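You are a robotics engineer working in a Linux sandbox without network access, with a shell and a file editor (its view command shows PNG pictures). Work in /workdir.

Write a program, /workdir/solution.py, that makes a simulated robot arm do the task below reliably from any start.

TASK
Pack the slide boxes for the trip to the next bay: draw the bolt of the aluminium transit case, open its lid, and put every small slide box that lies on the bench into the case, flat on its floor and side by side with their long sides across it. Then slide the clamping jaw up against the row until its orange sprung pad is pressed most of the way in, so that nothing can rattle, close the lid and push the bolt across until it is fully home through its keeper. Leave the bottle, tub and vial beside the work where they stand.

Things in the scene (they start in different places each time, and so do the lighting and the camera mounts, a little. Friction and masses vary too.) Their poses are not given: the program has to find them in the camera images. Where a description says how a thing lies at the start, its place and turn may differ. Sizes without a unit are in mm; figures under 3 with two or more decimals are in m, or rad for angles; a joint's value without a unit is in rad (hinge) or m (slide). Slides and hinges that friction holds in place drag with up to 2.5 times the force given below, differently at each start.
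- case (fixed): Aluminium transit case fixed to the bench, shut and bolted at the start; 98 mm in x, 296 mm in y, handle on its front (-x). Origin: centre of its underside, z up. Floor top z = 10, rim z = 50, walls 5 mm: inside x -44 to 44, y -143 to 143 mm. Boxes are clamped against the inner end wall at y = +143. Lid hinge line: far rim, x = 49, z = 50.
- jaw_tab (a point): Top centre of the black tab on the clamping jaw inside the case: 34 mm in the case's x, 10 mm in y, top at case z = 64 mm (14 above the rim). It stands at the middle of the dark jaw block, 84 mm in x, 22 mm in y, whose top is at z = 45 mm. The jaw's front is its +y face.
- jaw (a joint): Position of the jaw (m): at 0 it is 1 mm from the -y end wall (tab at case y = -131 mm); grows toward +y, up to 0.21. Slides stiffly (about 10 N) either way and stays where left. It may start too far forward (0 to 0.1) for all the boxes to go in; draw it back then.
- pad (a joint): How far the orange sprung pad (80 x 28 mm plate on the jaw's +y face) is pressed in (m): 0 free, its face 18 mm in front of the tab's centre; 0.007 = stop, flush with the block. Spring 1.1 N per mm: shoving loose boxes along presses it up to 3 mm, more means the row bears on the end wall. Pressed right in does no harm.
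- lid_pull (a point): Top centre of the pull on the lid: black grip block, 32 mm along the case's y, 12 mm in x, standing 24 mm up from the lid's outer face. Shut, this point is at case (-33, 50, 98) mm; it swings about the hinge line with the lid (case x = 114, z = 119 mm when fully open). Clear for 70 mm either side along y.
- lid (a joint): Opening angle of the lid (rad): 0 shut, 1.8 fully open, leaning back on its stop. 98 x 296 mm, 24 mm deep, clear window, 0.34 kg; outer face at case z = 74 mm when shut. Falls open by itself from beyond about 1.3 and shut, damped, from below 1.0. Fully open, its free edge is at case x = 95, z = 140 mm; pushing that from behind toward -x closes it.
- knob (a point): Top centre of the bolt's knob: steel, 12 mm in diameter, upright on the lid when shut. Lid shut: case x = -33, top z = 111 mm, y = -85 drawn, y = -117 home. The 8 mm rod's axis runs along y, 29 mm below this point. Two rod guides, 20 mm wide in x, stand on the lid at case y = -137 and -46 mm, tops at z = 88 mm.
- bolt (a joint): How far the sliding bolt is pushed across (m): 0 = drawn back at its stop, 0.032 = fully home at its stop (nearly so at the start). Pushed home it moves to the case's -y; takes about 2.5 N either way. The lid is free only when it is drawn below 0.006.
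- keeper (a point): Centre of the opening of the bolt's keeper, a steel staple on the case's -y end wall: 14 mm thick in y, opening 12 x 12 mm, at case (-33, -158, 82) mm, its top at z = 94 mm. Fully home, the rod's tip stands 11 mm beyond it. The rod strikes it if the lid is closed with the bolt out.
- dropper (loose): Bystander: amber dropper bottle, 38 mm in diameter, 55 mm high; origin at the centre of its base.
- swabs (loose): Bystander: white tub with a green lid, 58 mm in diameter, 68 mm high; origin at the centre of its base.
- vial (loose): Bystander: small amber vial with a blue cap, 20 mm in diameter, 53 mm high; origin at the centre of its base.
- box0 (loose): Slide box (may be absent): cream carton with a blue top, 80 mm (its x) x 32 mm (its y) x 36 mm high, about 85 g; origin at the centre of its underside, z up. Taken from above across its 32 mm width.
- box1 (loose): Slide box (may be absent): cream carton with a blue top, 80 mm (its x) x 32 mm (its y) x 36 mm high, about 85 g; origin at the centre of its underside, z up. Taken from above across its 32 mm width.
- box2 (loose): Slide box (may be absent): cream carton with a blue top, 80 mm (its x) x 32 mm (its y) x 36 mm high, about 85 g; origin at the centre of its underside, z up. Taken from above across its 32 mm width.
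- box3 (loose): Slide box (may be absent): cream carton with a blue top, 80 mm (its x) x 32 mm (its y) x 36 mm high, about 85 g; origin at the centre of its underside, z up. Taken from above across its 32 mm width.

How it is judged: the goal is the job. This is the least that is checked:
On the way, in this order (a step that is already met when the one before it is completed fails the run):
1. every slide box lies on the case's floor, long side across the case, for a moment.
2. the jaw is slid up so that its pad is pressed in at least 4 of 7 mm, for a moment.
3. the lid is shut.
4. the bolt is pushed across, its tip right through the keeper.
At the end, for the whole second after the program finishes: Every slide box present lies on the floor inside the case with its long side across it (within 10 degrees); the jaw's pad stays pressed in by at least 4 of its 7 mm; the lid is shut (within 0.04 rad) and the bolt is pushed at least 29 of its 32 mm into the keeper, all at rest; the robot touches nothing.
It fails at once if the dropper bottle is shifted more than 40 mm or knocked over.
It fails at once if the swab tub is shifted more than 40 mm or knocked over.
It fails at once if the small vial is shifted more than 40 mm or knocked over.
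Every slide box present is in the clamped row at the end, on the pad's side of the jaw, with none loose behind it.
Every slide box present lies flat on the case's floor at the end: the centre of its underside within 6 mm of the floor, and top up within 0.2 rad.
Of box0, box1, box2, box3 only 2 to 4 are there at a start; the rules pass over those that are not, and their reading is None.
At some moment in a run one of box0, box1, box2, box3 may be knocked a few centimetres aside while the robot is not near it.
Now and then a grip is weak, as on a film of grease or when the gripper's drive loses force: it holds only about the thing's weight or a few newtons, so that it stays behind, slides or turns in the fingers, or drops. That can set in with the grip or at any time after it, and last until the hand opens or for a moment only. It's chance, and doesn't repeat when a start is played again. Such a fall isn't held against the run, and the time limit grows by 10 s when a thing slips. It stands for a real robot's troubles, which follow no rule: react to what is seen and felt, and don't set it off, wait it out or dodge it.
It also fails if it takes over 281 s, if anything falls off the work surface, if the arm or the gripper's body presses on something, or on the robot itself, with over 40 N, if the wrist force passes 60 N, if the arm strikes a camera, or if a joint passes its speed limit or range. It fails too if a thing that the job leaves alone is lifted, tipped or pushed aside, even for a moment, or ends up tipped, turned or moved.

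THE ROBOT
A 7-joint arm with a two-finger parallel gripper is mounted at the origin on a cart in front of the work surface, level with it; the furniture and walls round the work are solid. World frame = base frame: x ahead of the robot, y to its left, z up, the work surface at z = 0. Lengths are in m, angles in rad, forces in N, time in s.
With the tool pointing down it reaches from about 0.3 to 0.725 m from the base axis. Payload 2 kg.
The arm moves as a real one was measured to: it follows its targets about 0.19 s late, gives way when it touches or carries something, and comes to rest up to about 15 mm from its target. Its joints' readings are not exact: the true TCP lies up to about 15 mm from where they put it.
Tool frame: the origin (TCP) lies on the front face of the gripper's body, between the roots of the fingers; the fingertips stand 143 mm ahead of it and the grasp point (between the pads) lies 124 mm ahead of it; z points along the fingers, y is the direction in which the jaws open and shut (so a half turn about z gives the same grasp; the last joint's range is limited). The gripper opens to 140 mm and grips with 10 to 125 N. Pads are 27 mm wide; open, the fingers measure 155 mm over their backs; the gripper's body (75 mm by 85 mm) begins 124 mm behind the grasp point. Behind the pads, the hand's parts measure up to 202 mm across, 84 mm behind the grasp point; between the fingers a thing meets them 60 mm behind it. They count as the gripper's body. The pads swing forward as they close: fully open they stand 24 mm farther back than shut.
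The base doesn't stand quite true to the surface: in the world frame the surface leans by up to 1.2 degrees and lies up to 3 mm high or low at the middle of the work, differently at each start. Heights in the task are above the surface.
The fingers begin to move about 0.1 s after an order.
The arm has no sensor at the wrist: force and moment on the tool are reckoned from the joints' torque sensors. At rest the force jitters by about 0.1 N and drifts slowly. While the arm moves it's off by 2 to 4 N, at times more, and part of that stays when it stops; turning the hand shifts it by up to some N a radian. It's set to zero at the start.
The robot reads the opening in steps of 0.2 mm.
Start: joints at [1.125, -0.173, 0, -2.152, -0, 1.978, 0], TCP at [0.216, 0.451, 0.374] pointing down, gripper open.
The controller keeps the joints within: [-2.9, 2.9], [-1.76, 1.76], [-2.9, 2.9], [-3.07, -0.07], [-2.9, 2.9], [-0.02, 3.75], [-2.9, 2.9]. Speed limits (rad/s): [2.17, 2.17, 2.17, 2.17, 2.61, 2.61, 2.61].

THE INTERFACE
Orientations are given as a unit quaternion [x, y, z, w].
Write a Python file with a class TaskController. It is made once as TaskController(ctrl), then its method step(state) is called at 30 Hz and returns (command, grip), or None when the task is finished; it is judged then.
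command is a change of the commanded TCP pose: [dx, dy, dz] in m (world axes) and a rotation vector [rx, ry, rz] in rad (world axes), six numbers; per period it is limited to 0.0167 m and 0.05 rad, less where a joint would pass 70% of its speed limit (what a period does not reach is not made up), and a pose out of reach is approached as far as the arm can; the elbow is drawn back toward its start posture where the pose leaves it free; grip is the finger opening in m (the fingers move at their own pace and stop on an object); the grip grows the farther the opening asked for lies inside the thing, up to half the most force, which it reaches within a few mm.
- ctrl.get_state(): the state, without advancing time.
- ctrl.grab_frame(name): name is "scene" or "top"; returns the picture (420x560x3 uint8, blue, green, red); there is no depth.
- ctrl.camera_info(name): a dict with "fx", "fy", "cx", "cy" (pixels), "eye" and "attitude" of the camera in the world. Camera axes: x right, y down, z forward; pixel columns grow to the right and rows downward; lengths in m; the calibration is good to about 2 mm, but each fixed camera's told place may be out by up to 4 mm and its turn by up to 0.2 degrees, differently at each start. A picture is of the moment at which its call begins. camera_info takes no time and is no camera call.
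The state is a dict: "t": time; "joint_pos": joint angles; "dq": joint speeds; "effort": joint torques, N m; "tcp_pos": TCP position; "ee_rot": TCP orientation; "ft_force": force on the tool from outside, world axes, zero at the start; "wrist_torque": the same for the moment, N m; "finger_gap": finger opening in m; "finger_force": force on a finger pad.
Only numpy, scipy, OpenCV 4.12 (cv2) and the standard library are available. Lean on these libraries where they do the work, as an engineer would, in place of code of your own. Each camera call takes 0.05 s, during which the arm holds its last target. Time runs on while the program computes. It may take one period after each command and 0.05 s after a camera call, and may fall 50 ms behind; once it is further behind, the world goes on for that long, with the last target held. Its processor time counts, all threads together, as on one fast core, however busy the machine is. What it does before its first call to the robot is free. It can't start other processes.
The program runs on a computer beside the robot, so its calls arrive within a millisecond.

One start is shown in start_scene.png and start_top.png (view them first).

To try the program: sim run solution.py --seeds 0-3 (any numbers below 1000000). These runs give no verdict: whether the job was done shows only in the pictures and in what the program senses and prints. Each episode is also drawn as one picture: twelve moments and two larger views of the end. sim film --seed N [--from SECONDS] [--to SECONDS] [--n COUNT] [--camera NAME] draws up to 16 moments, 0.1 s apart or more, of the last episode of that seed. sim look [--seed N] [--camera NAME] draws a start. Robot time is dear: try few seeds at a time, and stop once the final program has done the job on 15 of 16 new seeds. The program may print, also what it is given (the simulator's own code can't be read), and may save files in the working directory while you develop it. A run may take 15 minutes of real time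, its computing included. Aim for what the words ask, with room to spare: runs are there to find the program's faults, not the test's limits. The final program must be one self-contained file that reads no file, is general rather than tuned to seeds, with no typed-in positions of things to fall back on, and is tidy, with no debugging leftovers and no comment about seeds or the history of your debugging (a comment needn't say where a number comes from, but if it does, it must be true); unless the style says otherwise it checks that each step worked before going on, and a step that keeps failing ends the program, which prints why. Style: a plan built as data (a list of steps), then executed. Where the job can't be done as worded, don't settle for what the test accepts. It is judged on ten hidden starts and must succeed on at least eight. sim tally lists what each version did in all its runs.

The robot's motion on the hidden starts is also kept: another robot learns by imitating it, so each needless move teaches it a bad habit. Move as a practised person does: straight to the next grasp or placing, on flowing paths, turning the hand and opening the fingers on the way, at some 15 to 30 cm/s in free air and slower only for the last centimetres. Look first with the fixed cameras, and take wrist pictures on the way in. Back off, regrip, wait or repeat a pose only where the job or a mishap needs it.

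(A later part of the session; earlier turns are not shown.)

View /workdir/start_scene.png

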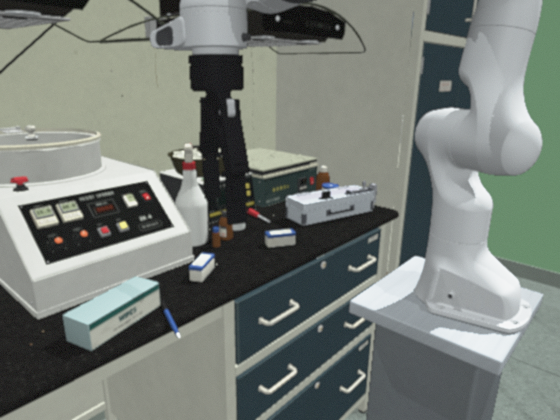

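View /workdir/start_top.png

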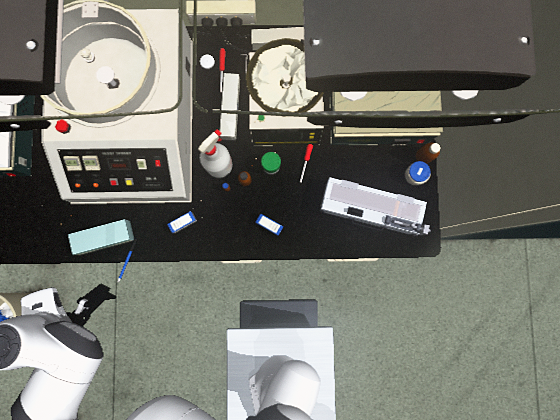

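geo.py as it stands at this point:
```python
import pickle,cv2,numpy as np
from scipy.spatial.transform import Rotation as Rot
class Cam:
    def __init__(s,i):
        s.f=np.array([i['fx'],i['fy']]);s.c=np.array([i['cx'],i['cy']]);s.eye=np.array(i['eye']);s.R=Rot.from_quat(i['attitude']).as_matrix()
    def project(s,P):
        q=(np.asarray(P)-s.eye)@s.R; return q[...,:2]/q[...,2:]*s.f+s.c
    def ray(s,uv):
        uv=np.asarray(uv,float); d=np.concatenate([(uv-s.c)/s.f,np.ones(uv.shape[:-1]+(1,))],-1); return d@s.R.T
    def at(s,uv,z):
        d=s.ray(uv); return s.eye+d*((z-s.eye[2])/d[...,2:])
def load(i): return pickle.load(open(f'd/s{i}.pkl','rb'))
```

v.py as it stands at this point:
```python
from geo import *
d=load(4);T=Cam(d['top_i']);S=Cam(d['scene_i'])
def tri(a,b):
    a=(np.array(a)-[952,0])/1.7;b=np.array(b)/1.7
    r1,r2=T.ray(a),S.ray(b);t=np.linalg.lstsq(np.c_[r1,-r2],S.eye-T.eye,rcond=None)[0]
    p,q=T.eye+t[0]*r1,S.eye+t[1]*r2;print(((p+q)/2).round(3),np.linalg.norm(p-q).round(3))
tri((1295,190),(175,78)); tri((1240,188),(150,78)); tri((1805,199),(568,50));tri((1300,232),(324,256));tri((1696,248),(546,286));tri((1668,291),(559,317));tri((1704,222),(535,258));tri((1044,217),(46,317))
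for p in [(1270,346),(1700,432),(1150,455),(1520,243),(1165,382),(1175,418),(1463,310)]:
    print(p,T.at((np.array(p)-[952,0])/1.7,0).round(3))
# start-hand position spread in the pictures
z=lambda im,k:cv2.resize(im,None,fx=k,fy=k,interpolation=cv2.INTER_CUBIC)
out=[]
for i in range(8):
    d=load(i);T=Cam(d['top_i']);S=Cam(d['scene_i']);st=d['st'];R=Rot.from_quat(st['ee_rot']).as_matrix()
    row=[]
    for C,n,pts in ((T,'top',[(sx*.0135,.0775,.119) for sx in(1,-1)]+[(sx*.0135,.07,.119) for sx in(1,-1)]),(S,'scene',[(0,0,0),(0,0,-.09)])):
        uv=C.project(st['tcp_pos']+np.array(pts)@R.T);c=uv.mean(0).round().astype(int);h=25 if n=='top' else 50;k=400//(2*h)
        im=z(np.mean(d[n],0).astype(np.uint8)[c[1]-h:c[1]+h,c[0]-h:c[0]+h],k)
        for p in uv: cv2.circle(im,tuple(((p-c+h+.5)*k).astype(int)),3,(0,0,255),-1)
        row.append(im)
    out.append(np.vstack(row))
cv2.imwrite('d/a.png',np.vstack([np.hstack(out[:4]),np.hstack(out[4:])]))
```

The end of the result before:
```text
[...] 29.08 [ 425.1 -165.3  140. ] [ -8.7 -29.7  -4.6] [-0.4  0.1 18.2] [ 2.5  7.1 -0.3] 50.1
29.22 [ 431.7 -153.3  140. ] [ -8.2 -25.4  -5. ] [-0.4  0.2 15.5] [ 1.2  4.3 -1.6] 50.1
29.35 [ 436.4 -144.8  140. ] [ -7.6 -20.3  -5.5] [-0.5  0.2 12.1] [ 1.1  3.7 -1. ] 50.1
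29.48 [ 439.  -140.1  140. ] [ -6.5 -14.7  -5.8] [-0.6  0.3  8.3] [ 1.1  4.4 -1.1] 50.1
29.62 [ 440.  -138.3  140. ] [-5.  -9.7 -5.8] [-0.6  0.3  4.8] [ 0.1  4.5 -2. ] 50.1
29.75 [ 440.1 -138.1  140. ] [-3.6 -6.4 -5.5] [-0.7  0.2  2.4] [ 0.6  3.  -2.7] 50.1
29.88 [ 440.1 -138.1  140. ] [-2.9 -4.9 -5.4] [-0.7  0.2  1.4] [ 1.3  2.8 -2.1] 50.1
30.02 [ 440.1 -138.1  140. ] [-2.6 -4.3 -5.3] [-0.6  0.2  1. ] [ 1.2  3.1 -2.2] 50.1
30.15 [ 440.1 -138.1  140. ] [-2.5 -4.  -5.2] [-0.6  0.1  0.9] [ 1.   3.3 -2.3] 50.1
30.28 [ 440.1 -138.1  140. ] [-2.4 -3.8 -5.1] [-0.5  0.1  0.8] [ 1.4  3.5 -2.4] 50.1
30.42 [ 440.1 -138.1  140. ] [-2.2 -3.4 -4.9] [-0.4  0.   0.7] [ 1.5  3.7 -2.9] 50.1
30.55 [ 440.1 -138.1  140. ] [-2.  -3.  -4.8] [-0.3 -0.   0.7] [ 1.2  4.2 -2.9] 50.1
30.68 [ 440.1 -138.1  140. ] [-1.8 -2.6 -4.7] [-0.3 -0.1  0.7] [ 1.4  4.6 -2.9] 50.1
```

```bash
cd /workdir; cat > a2.py <<'E'
from geo import *
from scipy.optimize import least_squares
np.set_printoptions(precision=4,suppress=True,linewidth=200)
log,pics,case,ti,si=pickle.load(open('d/e1.pkl','rb'))
t=np.array([l['t'] for l in log]);U=np.array([l['cmd'] for l in log]);X=np.array([np.r_[l['tcp_pos']+[0,0,-.143],Rot.from_quat(l['ee_rot']).as_euler('ZYX')[0]] for l in log])
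dt=.005;T=np.arange(0,t[-1],dt)
def sim(p,a):
    w,lag,tau,f=p;u=np.interp(T-tau,t,U[:,a]);x=X[0,a];v=0;o=[]
    for ui in u:
        v+=dt*w*w*(ui-x);v/=1+dt*w*w*lag;v=np.sign(v)*max(0,abs(v)-dt*w*w*f);x+=v*dt;o.append(x)
    return np.interp(t,T,o)
for a in range(4):
    ok=(t<19.5)|(t>24);s=least_squares(lambda p:(sim(p,a)-X[:,a])[ok],[12,.12,.05,.003],x_scale=[1,.01,.01,.001],diff_step=1e-2);print(a,s.x,np.std(s.fun))
def fk(q):
    T=np.eye(4)
    for (a,d,al),th in zip([(0,.333,0),(0,0,-1),(0,.316,1),(.0825,0,1),(-.0825,.384,-1),(0,0,1),(.088,.107,1)],q):
        M=np.eye(4);M[:3,:3]=Rot.from_euler('XZ',[al*np.pi/2,th]).as_matrix();M[:3,3]=[a,-np.sin(al*np.pi/2)*d,np.cos(al*np.pi/2)*d];T=T@M
    return T
for l in log[::200]:
    T=fk(l['joint_pos']);print(l['joint_pos'],T[:3,:3].T@(l['tcp_pos']-T[:3,3]),(Rot.from_matrix(T[:3,:3]).inv()*Rot.from_quat(l['ee_rot'])).as_rotvec())
z=lambda im,k:cv2.resize(im,None,fx=k,fy=k,interpolation=cv2.INTER_CUBIC)
cv2.imwrite('d/a.png',np.vstack([np.hstack([z(p[1][140:310,240:460],2.1) for p in pics[i:i+2]]+[z(p[2][90:260,220:440],2.1) for p in pics[i:i+2]]) for i in(0,2,4)]))
E
python3 a2.py
```

View /workdir/d/a.png

```text
0 [72.8757  0.1478  0.0518  0.0002] 0.003754317354250132
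1 [50.1855  0.0005  0.2231  0.0015] 0.0019052028072945922
2 [ 2.178   0.4872 -0.4625  0.004 ] 0.0019369555552848034
3 [27.3525  0.1556  0.0971 -0.002 ] 0.011917402436619415
[ 1.125  -0.1726  0.     -2.1519  0.      1.9783 -0.    ] [ 0.     -0.      0.1008] [ 0.  0. -0.]
[-0.4386 -0.2342 -0.2184 -2.4289 -0.0778  2.1901 -0.0895] [ 0.     -0.      0.1008] [ 0.  0. -0.]
[-0.63   -0.2218 -0.036  -2.4206 -0.0284  2.1906 -0.1318] [ 0.     -0.      0.1008] [ 0.  0. -0.]
[-0.4662 -0.0814  0.0467 -2.4657  0.0086  2.3732  0.0701] [ 0.     -0.      0.1008] [ 0. -0. -0.]
[-0.4671 -0.1907 -0.1969 -2.4277 -0.0376  2.2435 -1.683 ] [0.     0.     0.1008] [-0.  0. -0.]
```

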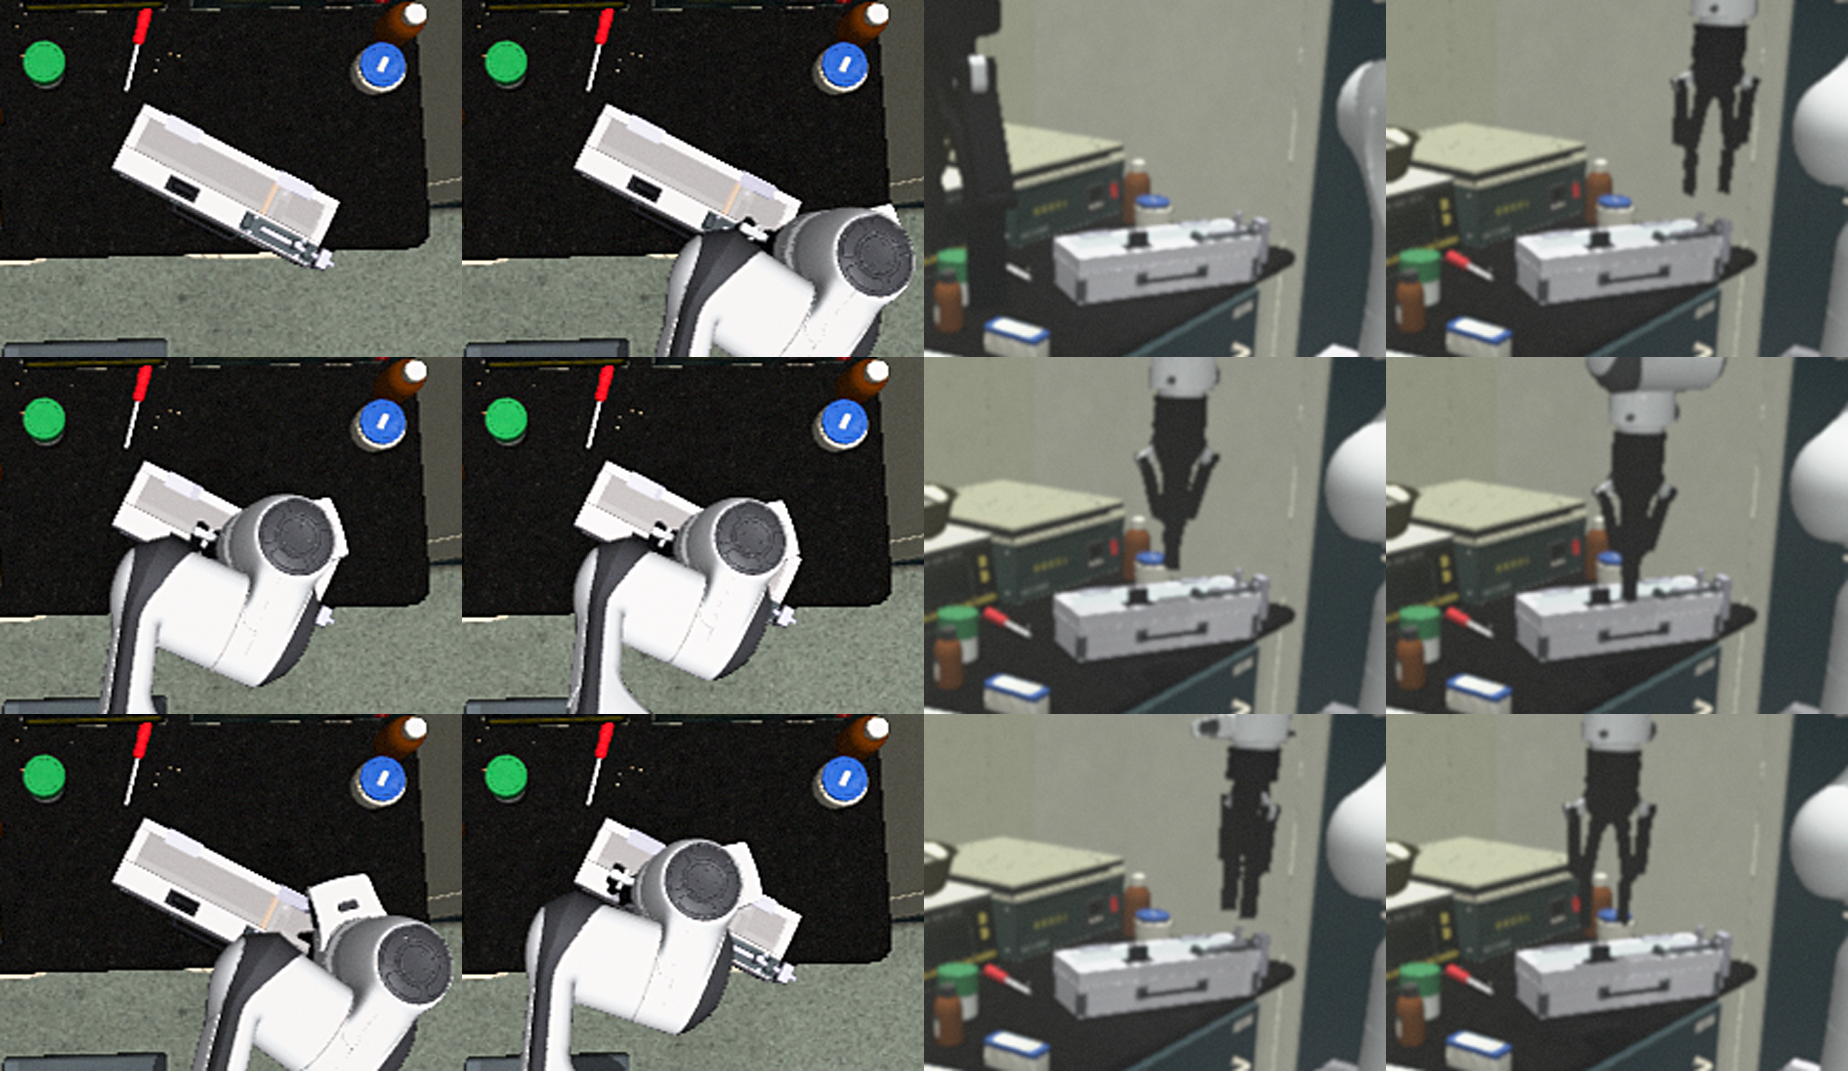

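```bash
cd /workdir; cat > a3.py <<'E'
from geo import *
from scipy.optimize import least_squares
np.set_printoptions(precision=4,suppress=True,linewidth=200)
log,pics,case,ti,si=pickle.load(open('d/e1.pkl','rb'))
def jac(q):
    T=np.eye(4);O=[];Z=[]
    for (a,d,al),th in zip([(0,.333,0),(0,0,-1),(0,.316,1),(.0825,0,1),(-.0825,.384,-1),(0,0,1),(.088,.2078,1)],q):
        M=np.eye(4);M[:3,:3]=Rot.from_euler('XZ',[al*np.pi/2,th]).as_matrix();M[:3,3]=[a,-np.sin(al*np.pi/2)*d,np.cos(al*np.pi/2)*d];T=T@M;O.append(T[:3,3]);Z.append(T[:3,2])
    O,Z=np.array(O),np.array(Z);return np.vstack([np.cross(Z,O[-1]-O).T,Z.T])
t=np.array([l['t'] for l in log]);U=np.array([l['cmd'] for l in log])
J=np.array([jac(l['joint_pos']) for l in log]);Q=np.array([l['joint_pos'] for l in log]);dq=np.gradient(Q,t,axis=0);ddq=np.gradient(dq,t,axis=0)
P=np.array([l['tcp_pos'] for l in log]);R=Rot.from_quat([l['ee_rot'] for l in log])
for tau in(0.03,.06,.1,.15,.2):
    u=np.array([np.interp(t-tau,t,U[:,a]) for a in range(4)]).T
    e=np.c_[u[:,:3]+[0,0,.143]-P,(Rot.from_euler('ZYX',np.c_[u[:,3],0*t,0*t+np.pi])*R.inv()).as_rotvec()]
    ok=((t<19.5)|(t>24))&(np.abs(dq).max(1)>.03);W=np.array([1,1,1,.25,.25,.1])
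    s=np.tanh(dq/.01)
    A=np.concatenate([J*s[:,None],J*dq[:,None],J*ddq[:,None]],2)[ok]*W[:,None]
    x=np.linalg.lstsq(A.reshape(-1,21),(e[ok]*W).ravel(),rcond=None)[0];print(tau,x.reshape(3,7),(A@x-e[ok]*W).std(0)*1e3,sep='\n')
E
python3 a3.py; cat > v.py <<'E'
from geo import *
z=lambda im,k:cv2.resize(im,None,fx=k,fy=k,interpolation=cv2.INTER_NEAREST)
d=load(2);m=lambda d,n:np.mean(d[n],0).astype(np.uint8)
cv2.imwrite('d/a.png',np.vstack([z(m(d,'top')[185:255,165:305],11),z(m(d,'scene')[225:295,170:310],11)]))
E
python3 v.py
```

View /workdir/d/a.png

```text
0.03
[[0.0057 0.0016 0.0037 0.0041 0.019  0.0139 0.0214]
 [0.1596 0.2839 0.1629 0.2581 0.0771 0.275  0.1888]
 [0.0131 0.0188 0.0173 0.0087 0.0038 0.0094 0.0125]]
[3.2939 2.5637 2.2689 1.4808 1.7321 0.8613]
0.06
[[0.0056 0.0016 0.0035 0.0041 0.0187 0.0143 0.0211]
 [0.1309 0.257  0.1363 0.2282 0.0568 0.2438 0.1602]
 [0.0089 0.0147 0.013  0.0048 0.0019 0.0052 0.0072]]
[3.2142 2.418  2.1836 1.4401 1.6786 0.8344]
0.1
[[ 0.0056  0.0017  0.0033  0.0041  0.0182  0.0148  0.0208]
 [ 0.0922  0.2205  0.0999  0.1881  0.0278  0.2018  0.1213]
 [ 0.0042  0.0094  0.0083  0.0001  0.0001 -0.0001  0.0012]]
[3.1537 2.2807 2.1041 1.4    1.6201 0.8191]
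0.15
[[ 0.0056  0.0017  0.0031  0.0041  0.0176  0.0152  0.0207]
 [ 0.0433  0.1738  0.0531  0.138  -0.0118  0.1485  0.0716]
 [ 0.0004  0.0037  0.0046 -0.0048 -0.0011 -0.0055 -0.004 ]]
[3.1448 2.1783 2.0524 1.3682 1.5659 0.8179]
0.2
[[ 0.0055  0.0016  0.0028  0.0039  0.0171  0.0153  0.0206]
 [-0.0059  0.1266  0.0058  0.088  -0.0539  0.0945  0.0212]
 [-0.0015 -0.0011  0.0028 -0.0087 -0.0013 -0.0099 -0.0071]]
[3.1928 2.124  2.0391 1.3549 1.5303 0.8268]
```

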